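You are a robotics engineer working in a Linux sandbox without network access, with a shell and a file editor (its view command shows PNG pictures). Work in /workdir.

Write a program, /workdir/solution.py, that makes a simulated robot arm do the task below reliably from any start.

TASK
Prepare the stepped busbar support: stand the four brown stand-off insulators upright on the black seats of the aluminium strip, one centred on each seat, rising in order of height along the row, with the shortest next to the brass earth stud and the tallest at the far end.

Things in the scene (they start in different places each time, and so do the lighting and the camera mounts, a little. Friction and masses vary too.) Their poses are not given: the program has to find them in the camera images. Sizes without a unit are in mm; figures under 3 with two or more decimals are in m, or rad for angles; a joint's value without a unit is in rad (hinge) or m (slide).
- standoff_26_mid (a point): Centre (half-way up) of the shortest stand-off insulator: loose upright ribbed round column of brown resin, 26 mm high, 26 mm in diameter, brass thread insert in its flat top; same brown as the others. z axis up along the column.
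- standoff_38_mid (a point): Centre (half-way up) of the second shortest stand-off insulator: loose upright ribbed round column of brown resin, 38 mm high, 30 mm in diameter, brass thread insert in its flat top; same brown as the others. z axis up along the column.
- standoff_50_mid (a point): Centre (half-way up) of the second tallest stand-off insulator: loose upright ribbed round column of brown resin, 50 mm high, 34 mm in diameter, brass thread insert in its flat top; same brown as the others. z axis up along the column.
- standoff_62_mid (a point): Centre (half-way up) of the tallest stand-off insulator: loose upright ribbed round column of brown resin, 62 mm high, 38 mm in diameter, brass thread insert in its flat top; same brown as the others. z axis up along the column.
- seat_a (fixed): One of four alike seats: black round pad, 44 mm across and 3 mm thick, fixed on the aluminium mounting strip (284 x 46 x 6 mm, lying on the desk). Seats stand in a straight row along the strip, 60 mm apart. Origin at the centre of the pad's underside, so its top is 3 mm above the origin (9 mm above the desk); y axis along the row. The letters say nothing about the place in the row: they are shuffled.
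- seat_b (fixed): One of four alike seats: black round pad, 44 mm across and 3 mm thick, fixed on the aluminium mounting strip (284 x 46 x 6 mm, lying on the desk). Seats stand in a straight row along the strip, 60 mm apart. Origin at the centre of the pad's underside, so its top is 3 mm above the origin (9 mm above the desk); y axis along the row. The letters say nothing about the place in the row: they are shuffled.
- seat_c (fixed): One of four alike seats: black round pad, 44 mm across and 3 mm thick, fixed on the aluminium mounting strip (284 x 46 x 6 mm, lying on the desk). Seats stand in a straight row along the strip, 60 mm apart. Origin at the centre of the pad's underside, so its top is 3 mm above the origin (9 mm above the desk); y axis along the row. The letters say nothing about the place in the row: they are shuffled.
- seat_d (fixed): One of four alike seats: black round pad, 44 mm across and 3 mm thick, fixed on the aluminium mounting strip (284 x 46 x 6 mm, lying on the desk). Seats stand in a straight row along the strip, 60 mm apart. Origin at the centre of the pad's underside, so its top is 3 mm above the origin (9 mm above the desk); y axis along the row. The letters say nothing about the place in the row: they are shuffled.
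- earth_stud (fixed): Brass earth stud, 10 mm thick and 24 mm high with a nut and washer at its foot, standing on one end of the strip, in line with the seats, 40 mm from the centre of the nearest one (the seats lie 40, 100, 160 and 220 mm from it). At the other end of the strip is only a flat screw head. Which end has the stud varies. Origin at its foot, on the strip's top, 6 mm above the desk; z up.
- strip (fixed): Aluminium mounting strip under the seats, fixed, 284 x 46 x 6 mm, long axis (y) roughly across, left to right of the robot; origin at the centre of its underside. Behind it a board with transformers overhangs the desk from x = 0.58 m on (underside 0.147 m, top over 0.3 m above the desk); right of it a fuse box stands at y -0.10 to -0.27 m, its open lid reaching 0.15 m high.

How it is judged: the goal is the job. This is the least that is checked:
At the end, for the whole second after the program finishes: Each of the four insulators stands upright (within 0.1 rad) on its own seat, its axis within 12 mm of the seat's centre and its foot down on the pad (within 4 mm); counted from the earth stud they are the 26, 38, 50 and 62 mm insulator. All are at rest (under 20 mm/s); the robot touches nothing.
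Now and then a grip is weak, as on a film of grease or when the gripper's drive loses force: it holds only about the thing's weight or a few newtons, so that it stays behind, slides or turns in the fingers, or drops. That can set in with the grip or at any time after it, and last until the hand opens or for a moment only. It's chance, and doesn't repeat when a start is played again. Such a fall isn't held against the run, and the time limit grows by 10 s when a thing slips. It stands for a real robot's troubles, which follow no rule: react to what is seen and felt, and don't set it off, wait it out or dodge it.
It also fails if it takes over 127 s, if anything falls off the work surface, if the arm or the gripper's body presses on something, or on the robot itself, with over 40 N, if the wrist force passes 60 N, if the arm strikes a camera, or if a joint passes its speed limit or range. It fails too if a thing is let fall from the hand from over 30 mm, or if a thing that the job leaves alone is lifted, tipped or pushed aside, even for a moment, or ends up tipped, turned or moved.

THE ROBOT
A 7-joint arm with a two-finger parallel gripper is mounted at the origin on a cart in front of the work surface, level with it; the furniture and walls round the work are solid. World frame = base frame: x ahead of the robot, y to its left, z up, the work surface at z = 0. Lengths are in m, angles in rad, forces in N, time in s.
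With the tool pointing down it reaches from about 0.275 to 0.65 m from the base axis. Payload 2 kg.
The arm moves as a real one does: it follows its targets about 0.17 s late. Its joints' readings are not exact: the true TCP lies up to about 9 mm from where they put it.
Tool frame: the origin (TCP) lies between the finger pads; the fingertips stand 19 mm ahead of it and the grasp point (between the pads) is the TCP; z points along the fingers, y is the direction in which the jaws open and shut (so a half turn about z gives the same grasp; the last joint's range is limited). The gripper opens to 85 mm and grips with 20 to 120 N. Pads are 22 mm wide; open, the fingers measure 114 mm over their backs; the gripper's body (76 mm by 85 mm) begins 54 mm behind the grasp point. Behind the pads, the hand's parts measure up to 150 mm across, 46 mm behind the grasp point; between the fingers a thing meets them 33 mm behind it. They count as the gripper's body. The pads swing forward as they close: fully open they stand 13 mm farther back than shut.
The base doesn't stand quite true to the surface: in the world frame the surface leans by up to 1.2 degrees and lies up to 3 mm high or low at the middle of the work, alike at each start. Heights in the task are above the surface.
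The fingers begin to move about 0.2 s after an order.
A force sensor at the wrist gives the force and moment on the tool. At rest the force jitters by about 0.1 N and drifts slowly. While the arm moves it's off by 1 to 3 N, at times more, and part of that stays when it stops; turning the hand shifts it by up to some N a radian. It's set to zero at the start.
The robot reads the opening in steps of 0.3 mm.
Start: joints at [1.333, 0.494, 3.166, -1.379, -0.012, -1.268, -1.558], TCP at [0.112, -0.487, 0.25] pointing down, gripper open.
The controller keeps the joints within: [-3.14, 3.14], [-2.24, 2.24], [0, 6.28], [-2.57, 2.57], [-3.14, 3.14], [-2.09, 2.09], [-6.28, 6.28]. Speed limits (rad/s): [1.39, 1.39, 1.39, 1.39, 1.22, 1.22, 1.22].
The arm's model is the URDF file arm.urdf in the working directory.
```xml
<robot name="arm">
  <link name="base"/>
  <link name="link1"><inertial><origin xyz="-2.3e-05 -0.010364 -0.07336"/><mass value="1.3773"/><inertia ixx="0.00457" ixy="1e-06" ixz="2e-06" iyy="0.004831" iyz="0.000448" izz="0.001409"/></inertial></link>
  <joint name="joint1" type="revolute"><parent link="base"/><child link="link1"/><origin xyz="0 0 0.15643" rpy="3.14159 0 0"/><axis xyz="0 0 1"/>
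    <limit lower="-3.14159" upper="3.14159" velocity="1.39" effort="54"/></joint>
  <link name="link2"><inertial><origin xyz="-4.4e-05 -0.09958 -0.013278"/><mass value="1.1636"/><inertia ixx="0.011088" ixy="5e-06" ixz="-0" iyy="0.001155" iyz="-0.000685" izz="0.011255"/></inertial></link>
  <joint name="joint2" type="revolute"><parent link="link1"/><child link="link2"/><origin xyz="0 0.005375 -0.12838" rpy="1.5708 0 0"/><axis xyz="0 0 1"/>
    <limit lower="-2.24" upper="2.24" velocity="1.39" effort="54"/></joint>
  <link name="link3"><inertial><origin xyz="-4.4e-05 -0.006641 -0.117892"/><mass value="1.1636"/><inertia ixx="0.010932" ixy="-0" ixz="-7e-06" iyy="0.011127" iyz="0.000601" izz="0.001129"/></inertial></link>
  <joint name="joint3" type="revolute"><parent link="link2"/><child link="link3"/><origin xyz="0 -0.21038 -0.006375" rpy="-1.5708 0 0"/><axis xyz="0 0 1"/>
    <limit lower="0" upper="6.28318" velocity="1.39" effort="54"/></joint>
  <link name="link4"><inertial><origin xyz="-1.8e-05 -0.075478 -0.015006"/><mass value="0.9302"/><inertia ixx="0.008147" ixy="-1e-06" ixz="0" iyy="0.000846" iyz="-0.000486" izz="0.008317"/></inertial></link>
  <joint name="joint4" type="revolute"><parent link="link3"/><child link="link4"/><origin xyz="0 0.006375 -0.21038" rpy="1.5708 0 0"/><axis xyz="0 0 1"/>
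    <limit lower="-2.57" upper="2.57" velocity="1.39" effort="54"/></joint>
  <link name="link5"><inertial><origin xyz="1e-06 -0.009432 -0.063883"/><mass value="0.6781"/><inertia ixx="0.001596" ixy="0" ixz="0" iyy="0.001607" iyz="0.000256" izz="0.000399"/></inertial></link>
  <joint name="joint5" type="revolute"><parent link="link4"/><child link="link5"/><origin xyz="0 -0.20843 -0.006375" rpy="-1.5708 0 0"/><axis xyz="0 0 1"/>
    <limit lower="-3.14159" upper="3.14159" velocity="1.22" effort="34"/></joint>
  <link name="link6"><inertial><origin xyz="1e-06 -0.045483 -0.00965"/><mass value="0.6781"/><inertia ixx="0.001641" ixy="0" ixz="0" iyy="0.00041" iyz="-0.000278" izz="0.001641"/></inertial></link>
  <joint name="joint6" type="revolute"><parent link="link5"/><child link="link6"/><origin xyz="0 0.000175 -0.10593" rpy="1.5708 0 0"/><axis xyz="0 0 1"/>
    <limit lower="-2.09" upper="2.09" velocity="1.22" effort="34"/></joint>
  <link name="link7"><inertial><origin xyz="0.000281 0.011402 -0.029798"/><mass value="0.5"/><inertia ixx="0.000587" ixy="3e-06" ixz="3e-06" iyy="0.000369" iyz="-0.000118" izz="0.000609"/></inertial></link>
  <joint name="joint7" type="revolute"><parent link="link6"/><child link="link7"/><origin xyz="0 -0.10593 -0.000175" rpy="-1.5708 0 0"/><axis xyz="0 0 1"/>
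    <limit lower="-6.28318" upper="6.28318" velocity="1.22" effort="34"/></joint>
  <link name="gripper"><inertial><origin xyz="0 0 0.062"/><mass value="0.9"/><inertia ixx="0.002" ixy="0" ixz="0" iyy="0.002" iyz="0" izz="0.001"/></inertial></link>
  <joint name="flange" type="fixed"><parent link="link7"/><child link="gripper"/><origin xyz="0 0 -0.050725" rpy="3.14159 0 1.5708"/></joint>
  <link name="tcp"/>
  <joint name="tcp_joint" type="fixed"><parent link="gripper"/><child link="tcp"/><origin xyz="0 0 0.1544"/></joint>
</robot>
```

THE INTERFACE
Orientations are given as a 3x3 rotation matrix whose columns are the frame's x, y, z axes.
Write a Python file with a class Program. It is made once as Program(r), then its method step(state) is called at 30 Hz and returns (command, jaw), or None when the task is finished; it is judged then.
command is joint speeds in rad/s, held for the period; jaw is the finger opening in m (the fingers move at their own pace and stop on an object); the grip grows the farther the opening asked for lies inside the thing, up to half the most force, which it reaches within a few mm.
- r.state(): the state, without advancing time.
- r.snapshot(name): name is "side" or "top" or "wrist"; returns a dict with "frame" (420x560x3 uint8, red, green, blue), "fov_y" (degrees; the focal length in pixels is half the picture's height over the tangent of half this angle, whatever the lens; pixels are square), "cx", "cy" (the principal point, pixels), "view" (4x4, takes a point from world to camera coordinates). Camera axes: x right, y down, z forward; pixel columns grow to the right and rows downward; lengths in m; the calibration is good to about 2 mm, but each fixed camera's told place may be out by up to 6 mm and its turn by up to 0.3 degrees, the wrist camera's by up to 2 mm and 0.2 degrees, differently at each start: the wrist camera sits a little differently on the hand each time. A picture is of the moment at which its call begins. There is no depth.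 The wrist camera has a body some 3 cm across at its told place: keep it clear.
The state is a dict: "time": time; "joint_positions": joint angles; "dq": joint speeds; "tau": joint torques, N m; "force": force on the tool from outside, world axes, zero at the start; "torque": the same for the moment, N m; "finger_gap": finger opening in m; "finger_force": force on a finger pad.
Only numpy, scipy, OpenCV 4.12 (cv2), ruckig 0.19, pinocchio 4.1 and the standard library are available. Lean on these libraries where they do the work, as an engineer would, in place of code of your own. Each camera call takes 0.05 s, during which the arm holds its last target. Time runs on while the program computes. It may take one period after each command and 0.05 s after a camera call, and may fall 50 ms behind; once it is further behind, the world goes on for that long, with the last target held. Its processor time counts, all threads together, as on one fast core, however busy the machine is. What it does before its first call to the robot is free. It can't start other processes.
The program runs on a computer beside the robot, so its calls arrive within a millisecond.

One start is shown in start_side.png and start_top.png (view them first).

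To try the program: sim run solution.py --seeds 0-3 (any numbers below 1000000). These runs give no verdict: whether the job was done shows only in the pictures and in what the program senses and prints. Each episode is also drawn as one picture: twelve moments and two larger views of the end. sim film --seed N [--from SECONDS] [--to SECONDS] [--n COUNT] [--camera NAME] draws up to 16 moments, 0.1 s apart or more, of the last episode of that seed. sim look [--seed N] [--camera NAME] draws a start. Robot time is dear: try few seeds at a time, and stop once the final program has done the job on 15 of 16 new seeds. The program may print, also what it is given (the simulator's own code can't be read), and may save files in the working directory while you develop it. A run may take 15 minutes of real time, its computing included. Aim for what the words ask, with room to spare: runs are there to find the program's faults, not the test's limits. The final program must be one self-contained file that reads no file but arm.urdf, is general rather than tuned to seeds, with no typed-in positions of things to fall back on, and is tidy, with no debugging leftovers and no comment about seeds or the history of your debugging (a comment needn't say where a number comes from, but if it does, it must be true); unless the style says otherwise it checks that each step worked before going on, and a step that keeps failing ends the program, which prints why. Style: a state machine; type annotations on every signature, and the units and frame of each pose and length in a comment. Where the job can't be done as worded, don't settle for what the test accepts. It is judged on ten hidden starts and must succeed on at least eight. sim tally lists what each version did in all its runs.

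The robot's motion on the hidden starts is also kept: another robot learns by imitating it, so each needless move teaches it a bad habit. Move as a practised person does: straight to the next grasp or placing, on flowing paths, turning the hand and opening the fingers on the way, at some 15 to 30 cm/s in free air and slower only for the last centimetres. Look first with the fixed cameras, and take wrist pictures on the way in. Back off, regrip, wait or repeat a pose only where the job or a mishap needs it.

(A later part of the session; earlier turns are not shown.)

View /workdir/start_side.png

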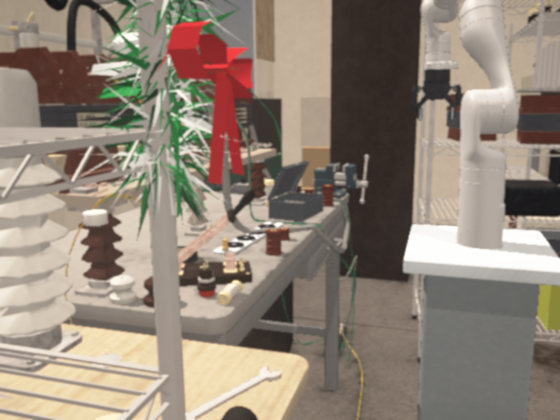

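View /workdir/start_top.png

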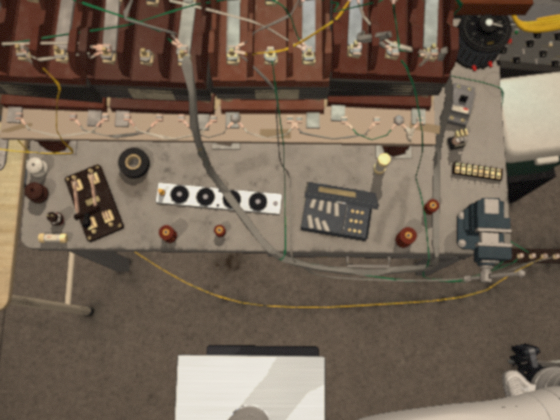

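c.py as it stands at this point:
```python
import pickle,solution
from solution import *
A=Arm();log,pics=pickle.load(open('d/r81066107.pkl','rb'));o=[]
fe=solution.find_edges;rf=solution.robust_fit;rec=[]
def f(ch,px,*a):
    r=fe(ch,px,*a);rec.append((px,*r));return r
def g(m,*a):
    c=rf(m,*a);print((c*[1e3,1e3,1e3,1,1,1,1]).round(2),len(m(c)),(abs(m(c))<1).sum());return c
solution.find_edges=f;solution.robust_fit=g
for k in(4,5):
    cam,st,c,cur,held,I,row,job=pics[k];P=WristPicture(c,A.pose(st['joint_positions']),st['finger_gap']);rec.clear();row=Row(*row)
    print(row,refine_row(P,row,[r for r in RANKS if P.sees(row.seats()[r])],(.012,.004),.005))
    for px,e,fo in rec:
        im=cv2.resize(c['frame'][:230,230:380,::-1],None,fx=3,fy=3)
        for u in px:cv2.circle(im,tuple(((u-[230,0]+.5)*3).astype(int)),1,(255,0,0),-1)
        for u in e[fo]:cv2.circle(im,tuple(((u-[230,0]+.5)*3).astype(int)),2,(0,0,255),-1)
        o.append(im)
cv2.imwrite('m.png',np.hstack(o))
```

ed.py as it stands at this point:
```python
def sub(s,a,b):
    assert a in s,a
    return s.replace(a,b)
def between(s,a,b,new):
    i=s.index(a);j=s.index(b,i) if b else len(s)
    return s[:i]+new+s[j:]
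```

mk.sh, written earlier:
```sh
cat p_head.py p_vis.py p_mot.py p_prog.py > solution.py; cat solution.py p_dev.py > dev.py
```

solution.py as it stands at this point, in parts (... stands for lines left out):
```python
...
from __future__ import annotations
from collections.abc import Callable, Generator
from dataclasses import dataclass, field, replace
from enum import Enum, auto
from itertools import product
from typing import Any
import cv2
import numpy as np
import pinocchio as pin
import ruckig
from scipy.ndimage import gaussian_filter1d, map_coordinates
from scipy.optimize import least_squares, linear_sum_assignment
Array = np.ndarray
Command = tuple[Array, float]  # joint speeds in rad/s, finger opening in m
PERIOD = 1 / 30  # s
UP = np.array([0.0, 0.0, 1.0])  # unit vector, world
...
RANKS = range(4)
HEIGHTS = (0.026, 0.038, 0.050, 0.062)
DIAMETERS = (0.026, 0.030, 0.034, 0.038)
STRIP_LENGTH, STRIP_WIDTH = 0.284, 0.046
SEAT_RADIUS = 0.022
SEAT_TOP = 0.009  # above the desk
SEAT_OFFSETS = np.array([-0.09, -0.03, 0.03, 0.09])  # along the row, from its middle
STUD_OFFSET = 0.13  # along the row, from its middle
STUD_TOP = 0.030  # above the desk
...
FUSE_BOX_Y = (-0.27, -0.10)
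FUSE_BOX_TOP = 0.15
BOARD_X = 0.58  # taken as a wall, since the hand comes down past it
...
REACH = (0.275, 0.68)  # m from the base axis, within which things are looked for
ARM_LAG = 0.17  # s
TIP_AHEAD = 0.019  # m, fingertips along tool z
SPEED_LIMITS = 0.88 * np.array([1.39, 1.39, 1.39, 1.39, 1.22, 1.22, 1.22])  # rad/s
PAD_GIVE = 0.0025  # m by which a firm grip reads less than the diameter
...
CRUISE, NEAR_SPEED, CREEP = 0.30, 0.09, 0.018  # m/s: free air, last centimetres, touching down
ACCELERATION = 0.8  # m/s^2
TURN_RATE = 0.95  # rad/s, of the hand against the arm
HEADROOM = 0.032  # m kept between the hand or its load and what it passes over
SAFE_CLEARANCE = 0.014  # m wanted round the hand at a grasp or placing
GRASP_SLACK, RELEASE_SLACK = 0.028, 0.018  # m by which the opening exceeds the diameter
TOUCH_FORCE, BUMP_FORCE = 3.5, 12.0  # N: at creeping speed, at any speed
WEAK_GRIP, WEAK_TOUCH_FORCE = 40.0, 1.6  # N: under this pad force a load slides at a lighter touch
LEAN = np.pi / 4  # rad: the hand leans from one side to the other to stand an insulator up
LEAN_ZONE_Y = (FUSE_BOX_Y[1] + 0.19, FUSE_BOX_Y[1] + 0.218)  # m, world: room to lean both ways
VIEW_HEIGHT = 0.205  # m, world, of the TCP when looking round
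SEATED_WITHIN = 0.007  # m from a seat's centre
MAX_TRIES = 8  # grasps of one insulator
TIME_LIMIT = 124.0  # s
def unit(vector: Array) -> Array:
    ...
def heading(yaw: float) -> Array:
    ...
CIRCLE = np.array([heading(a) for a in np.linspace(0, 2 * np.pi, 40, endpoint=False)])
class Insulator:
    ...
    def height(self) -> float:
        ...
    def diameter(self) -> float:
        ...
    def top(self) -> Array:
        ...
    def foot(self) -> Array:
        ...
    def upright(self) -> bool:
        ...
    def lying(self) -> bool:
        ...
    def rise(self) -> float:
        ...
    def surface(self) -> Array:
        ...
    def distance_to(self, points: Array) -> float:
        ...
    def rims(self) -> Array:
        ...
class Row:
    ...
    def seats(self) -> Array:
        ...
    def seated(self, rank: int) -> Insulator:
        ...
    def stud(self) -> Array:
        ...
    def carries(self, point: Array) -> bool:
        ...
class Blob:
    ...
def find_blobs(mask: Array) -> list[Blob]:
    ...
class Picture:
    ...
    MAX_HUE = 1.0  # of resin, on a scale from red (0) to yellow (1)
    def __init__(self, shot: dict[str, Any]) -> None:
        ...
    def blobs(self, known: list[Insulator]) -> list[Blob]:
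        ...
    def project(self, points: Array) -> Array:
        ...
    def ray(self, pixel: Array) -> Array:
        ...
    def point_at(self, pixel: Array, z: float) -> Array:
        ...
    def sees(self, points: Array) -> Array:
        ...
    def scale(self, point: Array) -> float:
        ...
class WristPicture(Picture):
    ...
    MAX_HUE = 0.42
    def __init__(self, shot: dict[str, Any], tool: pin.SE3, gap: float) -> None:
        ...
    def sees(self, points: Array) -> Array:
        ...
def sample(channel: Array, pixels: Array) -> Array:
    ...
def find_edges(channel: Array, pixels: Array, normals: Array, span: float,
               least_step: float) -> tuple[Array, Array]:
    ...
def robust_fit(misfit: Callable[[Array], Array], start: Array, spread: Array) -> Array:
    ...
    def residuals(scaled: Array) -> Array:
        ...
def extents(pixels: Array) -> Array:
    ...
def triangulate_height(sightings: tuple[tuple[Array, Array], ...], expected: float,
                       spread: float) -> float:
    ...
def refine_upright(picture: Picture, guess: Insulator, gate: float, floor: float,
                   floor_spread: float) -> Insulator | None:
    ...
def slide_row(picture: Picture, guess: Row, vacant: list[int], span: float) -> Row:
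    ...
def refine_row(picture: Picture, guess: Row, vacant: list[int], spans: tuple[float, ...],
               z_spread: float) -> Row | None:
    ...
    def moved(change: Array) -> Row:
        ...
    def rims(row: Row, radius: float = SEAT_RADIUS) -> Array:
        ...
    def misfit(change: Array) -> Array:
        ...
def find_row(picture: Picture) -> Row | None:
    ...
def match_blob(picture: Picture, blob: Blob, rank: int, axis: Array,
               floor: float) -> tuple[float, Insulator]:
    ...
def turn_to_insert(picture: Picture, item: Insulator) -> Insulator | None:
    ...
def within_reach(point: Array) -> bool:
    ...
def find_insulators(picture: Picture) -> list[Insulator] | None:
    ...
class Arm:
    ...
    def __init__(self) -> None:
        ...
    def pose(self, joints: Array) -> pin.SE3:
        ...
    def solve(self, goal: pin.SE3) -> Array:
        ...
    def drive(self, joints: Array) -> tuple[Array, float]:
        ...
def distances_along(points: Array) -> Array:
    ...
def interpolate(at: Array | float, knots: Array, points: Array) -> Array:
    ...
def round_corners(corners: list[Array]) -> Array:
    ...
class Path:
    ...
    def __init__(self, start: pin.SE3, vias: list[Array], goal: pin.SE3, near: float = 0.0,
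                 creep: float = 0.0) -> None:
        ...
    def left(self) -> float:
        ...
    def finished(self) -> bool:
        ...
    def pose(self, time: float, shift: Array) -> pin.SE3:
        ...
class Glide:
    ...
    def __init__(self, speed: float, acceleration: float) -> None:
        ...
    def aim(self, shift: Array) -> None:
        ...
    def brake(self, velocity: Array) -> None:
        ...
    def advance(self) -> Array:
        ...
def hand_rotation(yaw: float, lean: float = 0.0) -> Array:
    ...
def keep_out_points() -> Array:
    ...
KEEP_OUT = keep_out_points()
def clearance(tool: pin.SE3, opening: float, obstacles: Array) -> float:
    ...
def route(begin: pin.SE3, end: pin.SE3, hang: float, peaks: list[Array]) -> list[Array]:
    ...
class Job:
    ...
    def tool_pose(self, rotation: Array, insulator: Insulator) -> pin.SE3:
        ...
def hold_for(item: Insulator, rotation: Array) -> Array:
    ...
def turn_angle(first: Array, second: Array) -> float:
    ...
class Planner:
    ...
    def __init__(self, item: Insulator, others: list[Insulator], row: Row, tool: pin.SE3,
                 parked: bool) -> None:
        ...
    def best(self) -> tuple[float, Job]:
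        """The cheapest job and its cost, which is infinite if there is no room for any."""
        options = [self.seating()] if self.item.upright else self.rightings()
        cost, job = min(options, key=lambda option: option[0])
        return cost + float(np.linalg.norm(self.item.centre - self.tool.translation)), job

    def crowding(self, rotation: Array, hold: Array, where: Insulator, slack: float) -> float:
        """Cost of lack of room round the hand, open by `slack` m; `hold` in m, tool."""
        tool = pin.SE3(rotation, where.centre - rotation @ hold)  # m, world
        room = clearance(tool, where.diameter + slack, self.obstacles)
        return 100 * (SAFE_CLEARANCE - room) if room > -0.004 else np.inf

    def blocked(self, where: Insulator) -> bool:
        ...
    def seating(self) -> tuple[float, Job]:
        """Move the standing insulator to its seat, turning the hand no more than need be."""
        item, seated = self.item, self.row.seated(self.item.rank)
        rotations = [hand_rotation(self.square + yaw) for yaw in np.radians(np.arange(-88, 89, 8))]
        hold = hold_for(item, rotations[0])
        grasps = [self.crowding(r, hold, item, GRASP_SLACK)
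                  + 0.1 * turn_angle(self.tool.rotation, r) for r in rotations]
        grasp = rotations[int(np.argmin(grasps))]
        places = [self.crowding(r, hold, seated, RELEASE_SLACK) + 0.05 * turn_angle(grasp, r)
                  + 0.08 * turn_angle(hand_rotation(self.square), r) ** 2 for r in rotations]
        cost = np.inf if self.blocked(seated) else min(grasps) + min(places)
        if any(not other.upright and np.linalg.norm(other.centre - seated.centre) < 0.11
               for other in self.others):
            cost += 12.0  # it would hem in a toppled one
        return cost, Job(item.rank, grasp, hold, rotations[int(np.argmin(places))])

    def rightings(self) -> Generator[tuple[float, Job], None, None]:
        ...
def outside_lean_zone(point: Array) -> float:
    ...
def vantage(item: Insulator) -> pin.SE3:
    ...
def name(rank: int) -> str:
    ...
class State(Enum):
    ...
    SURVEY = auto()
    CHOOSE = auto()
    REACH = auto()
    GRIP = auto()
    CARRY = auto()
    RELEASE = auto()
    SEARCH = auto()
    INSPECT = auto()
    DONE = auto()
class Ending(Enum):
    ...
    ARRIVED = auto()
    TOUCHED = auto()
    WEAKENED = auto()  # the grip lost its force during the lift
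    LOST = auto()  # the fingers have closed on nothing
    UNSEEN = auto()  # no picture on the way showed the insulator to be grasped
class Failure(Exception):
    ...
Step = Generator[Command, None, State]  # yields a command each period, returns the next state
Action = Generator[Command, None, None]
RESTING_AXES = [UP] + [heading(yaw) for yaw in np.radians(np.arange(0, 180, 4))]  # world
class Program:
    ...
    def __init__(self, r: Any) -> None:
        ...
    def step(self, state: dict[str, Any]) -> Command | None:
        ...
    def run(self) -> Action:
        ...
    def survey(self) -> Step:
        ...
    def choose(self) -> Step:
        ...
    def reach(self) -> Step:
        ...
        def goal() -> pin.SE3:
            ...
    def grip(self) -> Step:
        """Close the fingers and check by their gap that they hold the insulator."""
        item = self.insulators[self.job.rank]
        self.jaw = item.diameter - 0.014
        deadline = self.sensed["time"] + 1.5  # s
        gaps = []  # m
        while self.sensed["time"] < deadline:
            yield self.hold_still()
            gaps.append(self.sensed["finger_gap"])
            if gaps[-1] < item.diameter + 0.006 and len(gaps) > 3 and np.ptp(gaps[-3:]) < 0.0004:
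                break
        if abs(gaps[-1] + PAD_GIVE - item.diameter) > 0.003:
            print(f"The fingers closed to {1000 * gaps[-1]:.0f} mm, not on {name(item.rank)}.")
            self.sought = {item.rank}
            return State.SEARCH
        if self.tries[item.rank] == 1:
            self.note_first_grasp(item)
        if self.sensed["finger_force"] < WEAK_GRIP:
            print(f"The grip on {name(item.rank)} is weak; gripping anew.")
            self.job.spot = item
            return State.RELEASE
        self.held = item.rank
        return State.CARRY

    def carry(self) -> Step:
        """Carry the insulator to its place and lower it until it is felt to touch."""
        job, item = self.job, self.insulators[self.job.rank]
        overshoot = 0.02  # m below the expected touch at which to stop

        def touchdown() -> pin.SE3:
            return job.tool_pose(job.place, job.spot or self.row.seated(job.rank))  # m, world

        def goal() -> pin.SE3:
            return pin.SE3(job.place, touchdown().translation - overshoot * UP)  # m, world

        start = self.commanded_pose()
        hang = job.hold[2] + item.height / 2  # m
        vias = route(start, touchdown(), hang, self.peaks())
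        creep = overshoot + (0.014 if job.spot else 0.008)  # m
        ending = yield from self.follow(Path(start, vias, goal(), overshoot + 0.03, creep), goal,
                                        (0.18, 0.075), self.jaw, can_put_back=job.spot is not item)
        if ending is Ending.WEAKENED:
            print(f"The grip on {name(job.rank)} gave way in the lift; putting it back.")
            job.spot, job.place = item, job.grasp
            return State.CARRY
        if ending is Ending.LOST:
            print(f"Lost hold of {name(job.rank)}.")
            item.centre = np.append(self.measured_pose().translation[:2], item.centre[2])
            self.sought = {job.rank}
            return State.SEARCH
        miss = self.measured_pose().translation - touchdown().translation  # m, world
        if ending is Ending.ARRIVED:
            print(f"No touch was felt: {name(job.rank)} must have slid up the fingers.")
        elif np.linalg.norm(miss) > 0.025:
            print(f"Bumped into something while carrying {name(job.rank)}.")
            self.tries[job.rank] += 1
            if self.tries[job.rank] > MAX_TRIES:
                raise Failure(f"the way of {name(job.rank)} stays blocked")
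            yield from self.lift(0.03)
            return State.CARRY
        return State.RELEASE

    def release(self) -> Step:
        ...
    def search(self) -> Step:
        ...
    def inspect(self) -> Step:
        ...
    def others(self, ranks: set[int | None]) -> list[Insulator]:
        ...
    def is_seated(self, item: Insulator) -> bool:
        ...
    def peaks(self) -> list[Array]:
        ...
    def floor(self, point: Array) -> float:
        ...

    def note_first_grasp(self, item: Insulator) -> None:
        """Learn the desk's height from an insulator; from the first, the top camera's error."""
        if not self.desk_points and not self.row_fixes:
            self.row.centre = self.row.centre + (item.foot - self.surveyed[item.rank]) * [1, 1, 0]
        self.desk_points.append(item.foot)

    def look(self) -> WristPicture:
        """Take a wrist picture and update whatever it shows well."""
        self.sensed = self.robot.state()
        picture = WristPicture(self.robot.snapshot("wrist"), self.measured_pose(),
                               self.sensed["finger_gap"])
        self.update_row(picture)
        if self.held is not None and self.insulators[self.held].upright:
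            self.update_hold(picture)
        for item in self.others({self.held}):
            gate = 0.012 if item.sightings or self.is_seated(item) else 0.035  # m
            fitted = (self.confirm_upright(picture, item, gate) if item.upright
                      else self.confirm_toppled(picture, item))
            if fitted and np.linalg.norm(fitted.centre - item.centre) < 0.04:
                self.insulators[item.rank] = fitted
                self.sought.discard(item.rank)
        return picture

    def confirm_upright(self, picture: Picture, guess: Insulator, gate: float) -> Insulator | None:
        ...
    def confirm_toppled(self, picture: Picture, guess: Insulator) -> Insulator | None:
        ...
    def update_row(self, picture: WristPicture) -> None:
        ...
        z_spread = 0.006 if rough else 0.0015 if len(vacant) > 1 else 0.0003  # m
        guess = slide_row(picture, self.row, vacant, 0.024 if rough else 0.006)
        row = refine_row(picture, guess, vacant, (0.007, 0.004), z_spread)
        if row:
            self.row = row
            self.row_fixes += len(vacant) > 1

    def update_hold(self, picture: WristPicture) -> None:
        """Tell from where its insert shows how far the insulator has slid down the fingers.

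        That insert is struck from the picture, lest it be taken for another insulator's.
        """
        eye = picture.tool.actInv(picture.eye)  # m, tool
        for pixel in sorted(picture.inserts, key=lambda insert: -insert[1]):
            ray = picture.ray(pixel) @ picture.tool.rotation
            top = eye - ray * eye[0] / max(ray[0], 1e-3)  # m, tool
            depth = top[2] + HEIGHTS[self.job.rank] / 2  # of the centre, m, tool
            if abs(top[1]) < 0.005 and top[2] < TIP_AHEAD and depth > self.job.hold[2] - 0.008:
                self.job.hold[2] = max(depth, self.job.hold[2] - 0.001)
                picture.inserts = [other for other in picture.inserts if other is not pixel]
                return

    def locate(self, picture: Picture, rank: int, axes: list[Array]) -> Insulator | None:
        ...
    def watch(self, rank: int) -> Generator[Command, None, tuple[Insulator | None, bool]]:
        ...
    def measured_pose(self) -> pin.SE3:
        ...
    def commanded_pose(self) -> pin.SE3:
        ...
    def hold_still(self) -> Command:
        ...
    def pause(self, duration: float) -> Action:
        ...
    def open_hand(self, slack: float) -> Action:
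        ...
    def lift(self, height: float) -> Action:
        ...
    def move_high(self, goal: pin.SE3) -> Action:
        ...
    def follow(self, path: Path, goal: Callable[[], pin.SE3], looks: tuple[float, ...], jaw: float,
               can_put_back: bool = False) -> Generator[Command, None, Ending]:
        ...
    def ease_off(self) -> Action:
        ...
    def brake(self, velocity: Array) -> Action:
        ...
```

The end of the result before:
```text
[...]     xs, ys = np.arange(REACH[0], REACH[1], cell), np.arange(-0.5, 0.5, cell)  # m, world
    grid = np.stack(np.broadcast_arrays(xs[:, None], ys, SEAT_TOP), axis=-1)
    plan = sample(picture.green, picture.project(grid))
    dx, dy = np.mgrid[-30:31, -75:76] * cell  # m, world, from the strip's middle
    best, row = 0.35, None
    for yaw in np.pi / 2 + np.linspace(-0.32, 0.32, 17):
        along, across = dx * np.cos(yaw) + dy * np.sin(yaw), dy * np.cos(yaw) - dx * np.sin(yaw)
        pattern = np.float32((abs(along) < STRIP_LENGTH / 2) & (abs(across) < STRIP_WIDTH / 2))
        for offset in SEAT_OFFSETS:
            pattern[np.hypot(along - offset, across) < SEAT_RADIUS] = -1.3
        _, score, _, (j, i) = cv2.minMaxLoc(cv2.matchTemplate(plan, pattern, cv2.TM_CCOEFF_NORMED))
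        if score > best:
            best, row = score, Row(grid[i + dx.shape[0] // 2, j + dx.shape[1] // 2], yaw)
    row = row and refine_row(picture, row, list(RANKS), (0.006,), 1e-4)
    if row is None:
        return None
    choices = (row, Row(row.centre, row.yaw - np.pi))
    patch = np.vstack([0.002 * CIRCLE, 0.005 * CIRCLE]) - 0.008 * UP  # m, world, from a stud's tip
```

```bash
cd /workdir; cat > c.py <<'E'
import pickle,glob
from solution import *
A=Arm()
for f in sorted(glob.glob('d/r*.pkl')):
    log,pics=pickle.load(open(f,'rb'));ob=[];moved=set();X={}
    for cam,st,c,cur,held,I,row,job in pics:
        if cam!='wrist':continue
        moved.add(held);T=A.pose(st['joint_positions']);P=WristPicture(c,T,st['finger_gap']);T2=A.pose(st['joint_positions']-.01*st['dq'])
        for i in I:
            x=Insulator(*i)
            if x.rank in moved or not P.sees(x.top):continue
            for u in P.inserts:
                if np.linalg.norm(P.point_at(u,x.top[2])-x.top)<.025 and (held is None or u[1]<240):ob.append((x.rank,P,u,T*T2.inverse()));X[x.rank]=x.top
    if len(ob)<14:continue
    def res(p,m):
        o=[]
        for r,P,u,D in ob:
            x=X[r]+p[3*r:3*r+3];a=P.project(x);b=P.project(D.act(x))
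            o.append(a+(b-a)*(m[0]*p[12]+m[1]*p[13]*(u[1]-210)/420)*100-u)
        return np.r_[np.concatenate(o),p*20]
    s=f[3:7]
    for m in((0,0),(1,0),(0,1),(1,1)):
        r=least_squares(res,np.zeros(14),args=(m,),loss='soft_l1');s+='  | rms %.2f tau %5.1f rs %5.1f'%(np.sqrt(np.mean(r.fun[:-14]**2)),r.x[12]*1e3,r.x[13]*1e3)
    print(s)
E
python3 c.py
```

```text
6576  | rms 0.44 tau   0.0 rs   0.0  | rms 0.38 tau   1.5 rs   0.0  | rms 0.34 tau   0.0 rs -11.7  | rms 0.34 tau   0.0 rs -11.6
6725  | rms 0.62 tau   0.0 rs   0.0  | rms 0.62 tau   0.0 rs   0.0  | rms 0.62 tau   0.0 rs  -3.6  | rms 0.61 tau  -0.4 rs  -4.8
7285  | rms 2.98 tau   0.0 rs   0.0  | rms 2.98 tau   0.0 rs   0.0  | rms 2.98 tau  -0.0 rs   0.3  | rms 2.97 tau   0.2 rs   0.9
7496  | rms 0.48 tau   0.0 rs   0.0  | rms 0.40 tau   2.2 rs   0.0  | rms 0.27 tau   0.0 rs -25.1  | rms 0.27 tau   0.4 rs -23.1
7667  | rms 0.82 tau   0.0 rs   0.0  | rms 0.82 tau  -0.1 rs   0.0  | rms 0.82 tau   0.0 rs  -1.4  | rms 0.81 tau  -0.4 rs  -2.7
7691  | rms 0.53 tau   0.0 rs   0.0  | rms 0.53 tau   0.4 rs   0.0  | rms 0.51 tau  -0.0 rs -11.8  | rms 0.51 tau  -0.1 rs -12.0
7770  | rms 0.76 tau   0.0 rs   0.0  | rms 0.30 tau   5.0 rs   0.0  | rms 0.49 tau   0.0 rs -25.5  | rms 0.28 tau   4.3 rs  -6.0
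7892  | rms 0.58 tau   0.0 rs   0.0  | rms 0.57 tau  -0.9 rs   0.0  | rms 0.57 tau   0.0 rs  -1.6  | rms 0.50 tau  -2.6 rs  -9.0
7972  | rms 0.44 tau   0.0 rs   0.0  | rms 0.42 tau   0.8 rs   0.0  | rms 0.38 tau  -0.0 rs  -6.8  | rms 0.38 tau  -0.9 rs -10.5
7974  | rms 0.50 tau   0.0 rs   0.0  | rms 0.48 tau   0.9 rs   0.0  | rms 0.47 tau   0.0 rs  -4.4  | rms 0.47 tau   0.2 rs  -3.7
8106  | rms 1.61 tau   0.0 rs   0.0  | rms 0.31 tau  12.2 rs   0.0  | rms 0.98 tau   0.0 rs -93.9  | rms 0.27 tau  11.2 rs -14.1
```

```bash
cd /workdir; python3 - <<'E'
from ed import *
s=open('p_prog.py').read()
s=sub(s,"        self.held = item.rank\n","        if item.upright:\n            self.measure_hold(item)\n        self.held = item.rank\n")
s=sub(s,"(0.18, 0.075), self.jaw, can_put_back=job.spot is not item)","(0.16, 0.08, 0.042), self.jaw,\n                                        can_put_back=job.spot is not item)")
s=sub(s,'''    def look(self) -> WristPicture:
        """Take a wrist picture and update whatever it shows well."""
        self.sensed = self.robot.state()
        picture = WristPicture(self.robot.snapshot("wrist"), self.measured_pose(),
                               self.sensed["finger_gap"])
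''','''    def wrist_picture(self) -> WristPicture:
        """Take a wrist picture."""
        self.sensed = self.robot.state()
        return WristPicture(self.robot.snapshot("wrist"), self.measured_pose(),
                            self.sensed["finger_gap"])

    def look(self) -> WristPicture:
        """Take a wrist picture and update whatever it shows well."""
        picture = self.wrist_picture()
''')
s=sub(s,"    def update_hold(",'''    def measure_hold(self, item: Insulator) -> None:
        """See where the insulator sits in the fingers, while it still stands at a known height."""
        picture = self.wrist_picture()
        for pixel in picture.inserts:
            shift = picture.point_at(pixel, item.top[2]) - item.top  # m, world
            if np.linalg.norm(shift) < 0.01:
                item.centre = item.centre + shift
                self.job.hold = picture.tool.actInv(item.centre)
                return

    def update_hold(''')
s=sub(s,"top = eye - ray * eye[0] / max(ray[0], 1e-3)","top = eye + ray * (self.job.hold[0] - eye[0]) / max(ray[0], 1e-3)")
open('p_prog.py','w').write(s)
E
sh mk.sh; python3 -m pyflakes solution.py; awk 'length>100' solution.py; sim run dev.py --seeds 100; sim run dev.py --seeds 11; sim run dev.py --seeds 21
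```

```text
seed 100: ran (32.78 s)
  peaks (forces smoothed over 0.04 s; joint_speed as a share of its limit): {'wrist_N': 10.21, 'joint_speed': 0.78}
  printed:
    0.1 choose>REACH rank 3 at [ 485.6 -381.2   31. ] yaw (10, 0)->(10, 0) spot None
    2.9 grip>CARRY gap 35.7 F 60 foot [ 491.5 -364.1    1.4] hold [ 1.4  0.  13.3]
    6.5 carry>RELEASE err [-0.2  0.1  2.7] hold [ 1.4  0.  13.2] f [-2.6  0.1  7.9] F 60 row [495.9 123.3  13.5]
    6.8 choose>REACH rank 2 at [396.  228.7  25. ] yaw (11, 0)->(11, 0) spot None
    9.3 grip>CARRY gap 31.7 F 59 foot [390.3 238.    8.4] hold [1.9 0.  7.3]
    11.7 carry>RELEASE err [ 0.1 -0.   1.7] hold [1.9 0.  7.4] f [-2.9  0.1  7.8] F 60 row [495.5 123.3  14.4]
    11.9 choose>REACH rank 0 at [419.7  27.   19.4] yaw (75, 0)->(-36, 0) spot None
    14.7 grip>CARRY gap 22.9 F 58 foot [420.1  25.5   3.6] hold [ 1.5 -0.  14.3]
    The grip on the 26 mm insulator gave way in the lift; putting it back.
    15.0 carry>CARRY err [-0.4 -0.1  7.8] hold [ 1.5 -0.  14.3] f [-1.1  0.7 -0.5] F 59 row [492.7 122.2  17.5]
    16.1 carry>RELEASE err [ 0.  -0.1 -1.1] hold [ 1.5 -0.  19.9] f [-2.7  0.1 12.6] F 60 row [492.7 122.2  17.5]
    16.4 choose>REACH rank 1 at [ 412.4 -350.1   19.7] yaw (51, 0)->(11, 0) spot None
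    20.1 grip>CARRY gap 27.7 F 59 foot [ 411.7 -352.9   -3.4] hold [ 2.3 -0.   8.3]
    24.0 carry>RELEASE err [ 0.2 -0.   0.5] hold [ 2.3 -0.   8.2] f [-1.2  0.1  7.4] F 59 row [495.2 122.8  14. ]
    Taking the 26 mm insulator again: it does not stand centred on its seat.
    24.3 choose>REACH rank 0 at [419.1  29.1  17.1] yaw (-84, 0)->(-36, 0) spot None
    27.2 grip>CARRY gap 22.9 F 58 foot [418.4  24.7   3.4] hold [ 0.  -0.2 14.3]
    29.6 carry>RELEASE err [0.1 0.  2.5] hold [ 0.  -0.2 14.5] f [-2.  -0.2  6. ] F 59 row [494.9 124.8  13.9]
    31.4 inspect>DONE [-0.4  2.5  0. ] [-0.5 -0.3 -0.3] [-0.3 -1.9 -0.4] [ 0.2 -2.6  0.1]set()
    Done: all four insulators were seen standing on their seats.
    log 81066107
seed 100 drawn, picture: /workdir/pics/film_39_100.png
1 run
seed 11: ran (27.6 s, 0.05 s of it while the program computed)
  peaks (forces smoothed over 0.04 s; joint_speed as a share of its limit): {'wrist_N': 9.44, 'joint_speed': 0.67}
  printed:
    0.1 choose>REACH rank 1 at [ 395. -365.   19.] yaw (34, 0)->(10, 0) spot None
    2.8 grip>CARRY gap 27.5 F 59 foot [ 408.  -355.6    1.4] hold [ 0.4 -0.8  8.3]
    6.3 carry>RELEASE err [0.1 0.  5.9] hold [ 0.4 -0.8  8.2] f [-2.  -0.8  8.7] F 60 row [484.8 115.7  13.1]
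    6.6 choose>REACH rank 0 at [393.9 223.9  18.8] yaw (10, 0)->(10, 0) spot None
    8.7 grip>CARRY gap 23.2 F 59 foot [394.  221.7   4.6] hold [ 2.1 -0.8 14.3]
    The grip on the 26 mm insulator gave way in the lift; putting it back.
    9.1 carry>CARRY err [-0.4 -0.2  7.7] hold [ 2.1 -0.8 14.3] f [-0.9 -0.3  0.7] F 12 row [483.1 116.6  13.1]
    10.2 carry>RELEASE err [ 0.  0. -2.] hold [ 2.1 -0.8 14.2] f [-0.1 -0.5  1.2] F 12 row [483.1 116.6  13.1]
    Taking the 26 mm insulator again: it does not stand centred on its seat.
    10.5 choose>REACH rank 0 at [394.1 221.7  17.6] yaw (10, 0)->(10, 0) spot None
    11.2 grip>CARRY gap 23.2 F 59 foot [394.8 221.6   4.4] hold [-0.  -0.8 14.3]
    13.2 carry>RELEASE err [0.3 0.1 1.1] hold [-0.  -0.8 14.4] f [-1.1 -0.6  7.7] F 59 row [483.1 116.6  13.1]
    13.5 choose>REACH rank 2 at [417.8  28.3  28.1] yaw (10, 0)->(10, 0) spot None
    15.8 grip>CARRY gap 31.7 F 59 foot [417.6  25.8   5.3] hold [-0.8 -0.8  7.3]
    17.6 carry>RELEASE err [-0.   0.   4.8] hold [-0.8 -0.8  7.5] f [-2.3 -0.7  9.2] F 60 row [486.8 117.   11.2]
    17.9 choose>REACH rank 3 at [ 478.  -370.6   31. ] yaw (10, 0)->(10, 0) spot None
    21.4 grip>CARRY gap 35.7 F 60 foot [ 490.2 -360.3    4.7] hold [ 0.1 -0.7 13.3]
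    24.8 carry>RELEASE err [-0.3  0.   7.8] hold [ 0.1 -0.7 13.2] f [-3.  -0.4 13.1] F 61 row [485.  118.8  11.1]
    26.2 inspect>DONE [-1.5  1.6  0.8] [ 0.6 -3.7  0.1] [ 1.6 -2.4  0.1] [-0.2 -3.6 -0. ]set()
    Done: all four insulators were seen standing on their seats.
    log 73330489
seed 11 drawn, picture: /workdir/pics/film_40_11.png
1 run
seed 21: ran (28.92 s, 0.05 s of it while the program computed)
  peaks (forces smoothed over 0.04 s; joint_speed as a share of its limit): {'wrist_N': 6.63, 'joint_speed': 0.78}
  printed:
    0.1 choose>REACH rank 3 at [ 499.7 -374.8   31. ] yaw (34, 0)->(34, 0) spot None
    3.0 grip>CARRY gap 35.9 F 60 foot [ 496.8 -370.3    0. ] hold [ 0.7 -0.2 13.4]
    6.6 carry>RELEASE err [-0.2 -0.1 -1.4] hold [ 0.7 -0.2 13.2] f [-2.4 -0.   6.9] F 60 row [494.  126.1  16.2]
    6.9 choose>REACH rank 2 at [412.  200.7  25. ] yaw (35, 0)->(11, 0) spot None
    9.3 grip>CARRY gap 32.0 F 59 foot [399.7 196.3   6.5] hold [ 0.6 -0.2  7.3]
    11.8 carry>RELEASE err [ 0.  -0.1 -2. ] hold [ 0.6 -0.2  7.3] f [-1.7 -0.5  7.5] F 60 row [494.5 125.9  16.7]
    12.1 choose>REACH rank 1 at [418.7  34.9  25.9] yaw (83, 0)->(27, 0) spot None
    14.9 grip>CARRY gap 27.5 F 59 foot [419.5  33.5   4. ] hold [ 0.9 -0.2  8.3]
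    17.5 carry>RELEASE err [ 0.2 -0.1  0.5] hold [ 0.9 -0.2  8.4] f [-1.2 -0.6  7.4] F 60 row [493.7 125.5  16.8]
    17.8 choose>REACH rank 0 at [ 410.4 -348.1   14.2] yaw (51, 0)->(35, 0) spot None
    21.7 grip>CARRY gap 22.9 F 58 foot [ 411.1 -349.1   -1.7] hold [ 1.2 -0.3 14.3]
    25.8 carry>RELEASE err [ 0.2 -0.   0.5] hold [ 1.2 -0.3 14.2] f [-1.7 -0.7  7.5] F 59 row [493.1 125.4  16.7]
    27.6 inspect>DONE [-0.2  2.2  0. ] [-0.4  1.2  0. ] [-0.   1.5  0. ] [-0.3  1.4 -0.1]set()
    Done: all four insulators were seen standing on their seats.
    log 74960695
seed 21 drawn, picture: /workdir/pics/film_41_21.png
1 run
```

```bash
cd /workdir; python3 - <<'E'
from ed import *
s=open('p_mot.py').read()
s=sub(s,"100 * (SAFE_CLEARANCE - room) if","7000 * (SAFE_CLEARANCE - room) ** 2 if")
s=sub(s,"0.05 * turn_angle(grasp, r)","0.1 * turn_angle(grasp, r)")
s=sub(s,"        return cost + float(np.linalg.norm(self.item.centre - self.tool.translation)), job\n",'''        way = self.item.centre - self.tool.translation  # m, world
        at_hand = np.hypot(way[0], way[1]) < 0.02  # as after a slip: see this one through
        return cost + float(np.linalg.norm(way)) - (1.0 if at_hand else 0.0), job
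''')
open('p_mot.py','w').write(s)
E
sh mk.sh; python3 -m pyflakes solution.py; python3 - <<'E'
import ast
t=ast.parse(open('/workdir/solution.py').read())
print([n.name for n in ast.walk(t) if isinstance(n,ast.FunctionDef) and (n.returns is None or any(a.annotation is None and a.arg!='self' for a in n.args.args))])
E
md5sum solution.py; sim run solution.py --seeds 200-207
```

```text
[]
f3bc7649db1321944402129427e6bb96  solution.py
seed 200: ran (30.98 s)
  peaks (forces smoothed over 0.04 s; joint_speed as a share of its limit): {'wrist_N': 8.51, 'joint_speed': 0.76}
  printed:
    The grip on the 50 mm insulator gave way in the lift; putting it back.
    Taking the 50 mm insulator again: it does not stand centred on its seat.
    Done: all four insulators were seen standing on their seats.
seed 201: ran (26.85 s)
  peaks (forces smoothed over 0.04 s; joint_speed as a share of its limit): {'wrist_N': 6.14, 'joint_speed': 0.64}
  printed:
    Done: all four insulators were seen standing on their seats.
seed 202: ran (28.82 s, 0.1 s of it while the program computed)
  peaks (forces smoothed over 0.04 s; joint_speed as a share of its limit): {'wrist_N': 8.68, 'joint_speed': 0.6}
  printed:
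    The grip on the 62 mm insulator gave way in the lift; putting it back.
    Taking the 62 mm insulator again: it does not stand centred on its seat.
    Done: all four insulators were seen standing on their seats.
seed 203: ran (25.95 s)
  peaks (forces smoothed over 0.04 s; joint_speed as a share of its limit): {'wrist_N': 7.1, 'joint_speed': 0.63}
  printed:
    Done: all four insulators were seen standing on their seats.
seed 204: ran (32.2 s)
  peaks (forces smoothed over 0.04 s; joint_speed as a share of its limit): {'wrist_N': 7.03, 'joint_speed': 0.57}
  printed:
    The grip on the 62 mm insulator gave way in the lift; putting it back.
    Taking the 62 mm insulator again: it does not stand centred on its seat.
    The grip on the 62 mm insulator gave way in the lift; putting it back.
    Taking the 62 mm insulator again: it does not stand centred on its seat.
    Done: all four insulators were seen standing on their seats.
seed 205: ran (26.77 s)
  peaks (forces smoothed over 0.04 s; joint_speed as a share of its limit): {'wrist_N': 6.84, 'joint_speed': 0.77}
  printed:
    Done: all four insulators were seen standing on their seats.
seed 206: ran (26.63 s, 0.08 s of it while the program computed)
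  peaks (forces smoothed over 0.04 s; joint_speed as a share of its limit): {'wrist_N': 8.11, 'joint_speed': 0.58}
  printed:
    Done: all four insulators were seen standing on their seats.
seed 207: ran (26.55 s)
  peaks (forces smoothed over 0.04 s; joint_speed as a share of its limit): {'wrist_N': 7.39, 'joint_speed': 0.65}
  printed:
    Done: all four insulators were seen standing on their seats.
seed 200 drawn, picture: /workdir/pics/film_49_200.png
seed 201 drawn, picture: /workdir/pics/film_49_201.png
seed 202 drawn, picture: /workdir/pics/film_49_202.png
seed 203 drawn, picture: /workdir/pics/film_49_203.png
seed 204 drawn, picture: /workdir/pics/film_49_204.png
seed 205 drawn, picture: /workdir/pics/film_49_205.png
seed 206 drawn, picture: /workdir/pics/film_49_206.png
seed 207 drawn, picture: /workdir/pics/film_49_207.png
8 run
```

```bash
cd /workdir; sim run solution.py --seeds 208-215 | grep -v drawn; python3 - <<'E'
import cv2,glob,numpy as np
o=[]
for s in range(200,216):
    im=cv2.imread(glob.glob(f'pics/film_*_{s}.png')[0])[675:1025,160:440].copy();im=cv2.resize(im,None,fx=1.2,fy=1.2);cv2.putText(im,str(s),(4,410),0,.7,(0,255,255),2);o.append(im)
cv2.imwrite('m.png',np.vstack([np.hstack(o[k:k+4]) for k in range(0,16,4)]))
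E
```

View /workdir/m.png

```text
seed 208: ran (25.98 s)
  peaks (forces smoothed over 0.04 s; joint_speed as a share of its limit): {'wrist_N': 7.89, 'joint_speed': 0.59}
  printed:
    Done: all four insulators were seen standing on their seats.
seed 209: ran (29.27 s)
  peaks (forces smoothed over 0.04 s; joint_speed as a share of its limit): {'wrist_N': 7.54, 'joint_speed': 0.73}
  printed:
    The grip on the 26 mm insulator gave way in the lift; putting it back.
    Taking the 26 mm insulator again: it does not stand centred on its seat.
    Done: all four insulators were seen standing on their seats.
seed 210: ran (30.65 s)
  peaks (forces smoothed over 0.04 s; joint_speed as a share of its limit): {'wrist_N': 7.59, 'joint_speed': 0.64}
  printed:
    The grip on the 38 mm insulator gave way in the lift; putting it back.
    Taking the 38 mm insulator again: it does not stand centred on its seat.
    The grip on the 50 mm insulator gave way in the lift; putting it back.
    Taking the 50 mm insulator again: it does not stand centred on its seat.
    Done: all four insulators were seen standing on their seats.
seed 211: ran (26.67 s)
  peaks (forces smoothed over 0.04 s; joint_speed as a share of its limit): {'wrist_N': 8.83, 'joint_speed': 0.69}
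  printed:
    Done: all four insulators were seen standing on their seats.
seed 212: ran (25.48 s)
  peaks (forces smoothed over 0.04 s; joint_speed as a share of its limit): {'wrist_N': 9.9, 'joint_speed': 0.61}
  printed:
    Done: all four insulators were seen standing on their seats.
seed 213: ran (25.97 s)
  peaks (forces smoothed over 0.04 s; joint_speed as a share of its limit): {'wrist_N': 7.47, 'joint_speed': 0.74}
  printed:
    Done: all four insulators were seen standing on their seats.
seed 214: ran (30.31 s, 0.06 s of it while the program computed)
  peaks (forces smoothed over 0.04 s; joint_speed as a share of its limit): {'wrist_N': 7.33, 'joint_speed': 0.63}
  printed:
    The grip on the 38 mm insulator gave way in the lift; putting it back.
    Taking the 38 mm insulator again: it does not stand centred on its seat.
    Done: all four insulators were seen standing on their seats.
seed 215: ran (24.97 s)
  peaks (forces smoothed over 0.04 s; joint_speed as a share of its limit): {'wrist_N': 7.82, 'joint_speed': 0.62}
  printed:
    Done: all four insulators were seen standing on their seats.
8 run
```

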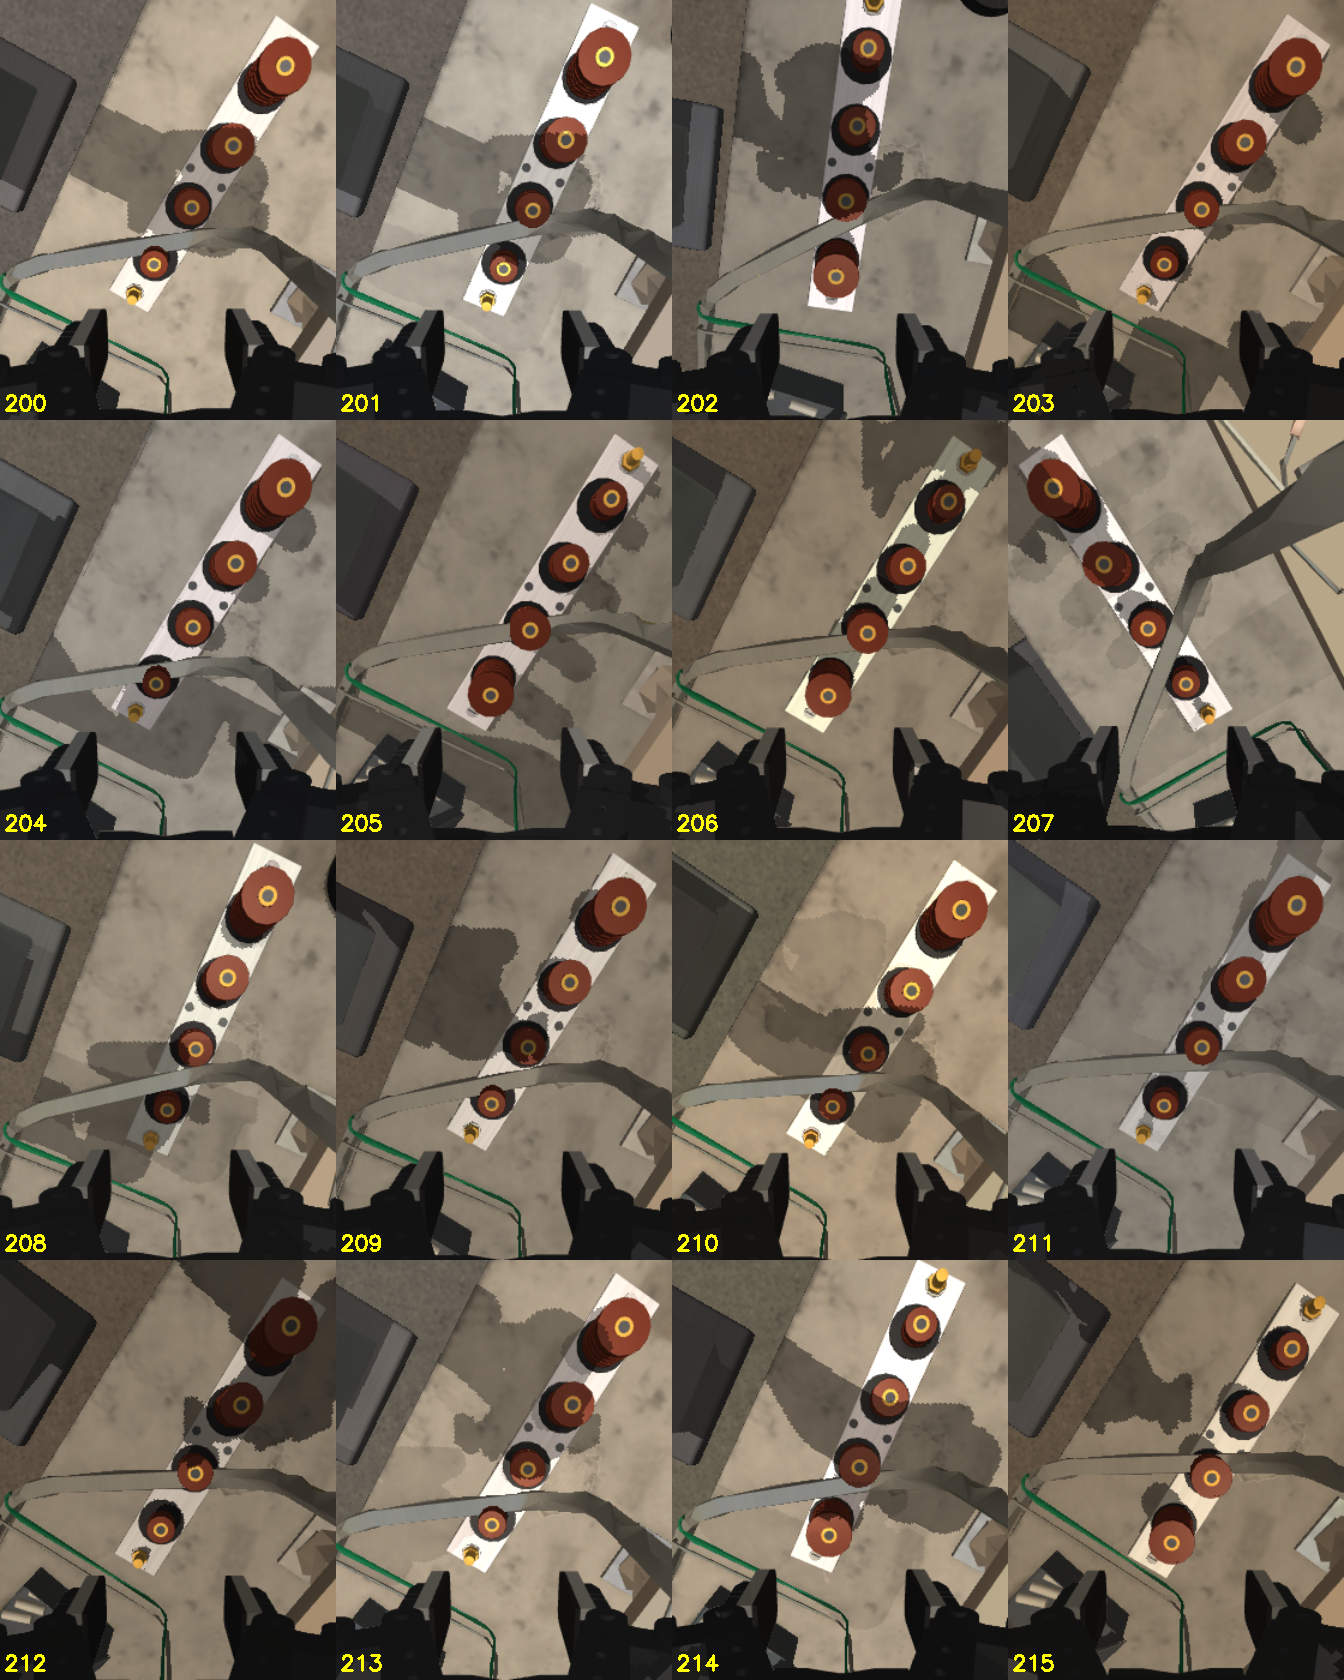

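```bash
cd /workdir; mkdir -p dev; for f in *.py mk.sh m.png m2.png d; do [ $f = solution.py ] || mv $f dev/; done; md5sum solution.py; grep -niE "seed|debug|pickle|open\(|todo" solution.py; wc -l solution.py; ls; sim tally | tail -8
```

```text
f3bc7649db1321944402129427e6bb96  solution.py
1305 solution.py
arm.urdf
dev
pics
solution.py
start_side.png
start_top.png
version 8, f_topple.py: 2 runs, on seeds 16-17; peak wrist force 13 N, highest fall 13 mm, largest shift of a thing to be left alone 0 mm
version 9, f_topple.py: 1 runs, on seeds 16; peak wrist force 11 N, highest fall 10 mm, largest shift of a thing to be left alone 0 mm
version 10, dev.py: 4 runs, on seeds 20-23; peak wrist force 8 N, highest fall 0 mm, largest shift of a thing to be left alone 0 mm
version 11, solution.py: 6 runs, on seeds 100-105; peak wrist force 14 N, highest fall 1 mm, largest shift of a thing to be left alone 0 mm
version 12, dev.py: 1 runs, on seeds 100; peak wrist force 16 N, highest fall 0 mm, largest shift of a thing to be left alone 0 mm
version 13, dev.py: 1 runs, on seeds 100; peak wrist force 10 N, highest fall 0 mm, largest shift of a thing to be left alone 0 mm
version 14, dev.py: 3 runs, on seeds 11,21,100; peak wrist force 10 N, highest fall 0 mm, largest shift of a thing to be left alone 0 mm
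version 15, solution.py as it stands: 16 runs, on seeds 200-215; peak wrist force 10 N, highest fall 0 mm, largest shift of a thing to be left alone 0 mm
```

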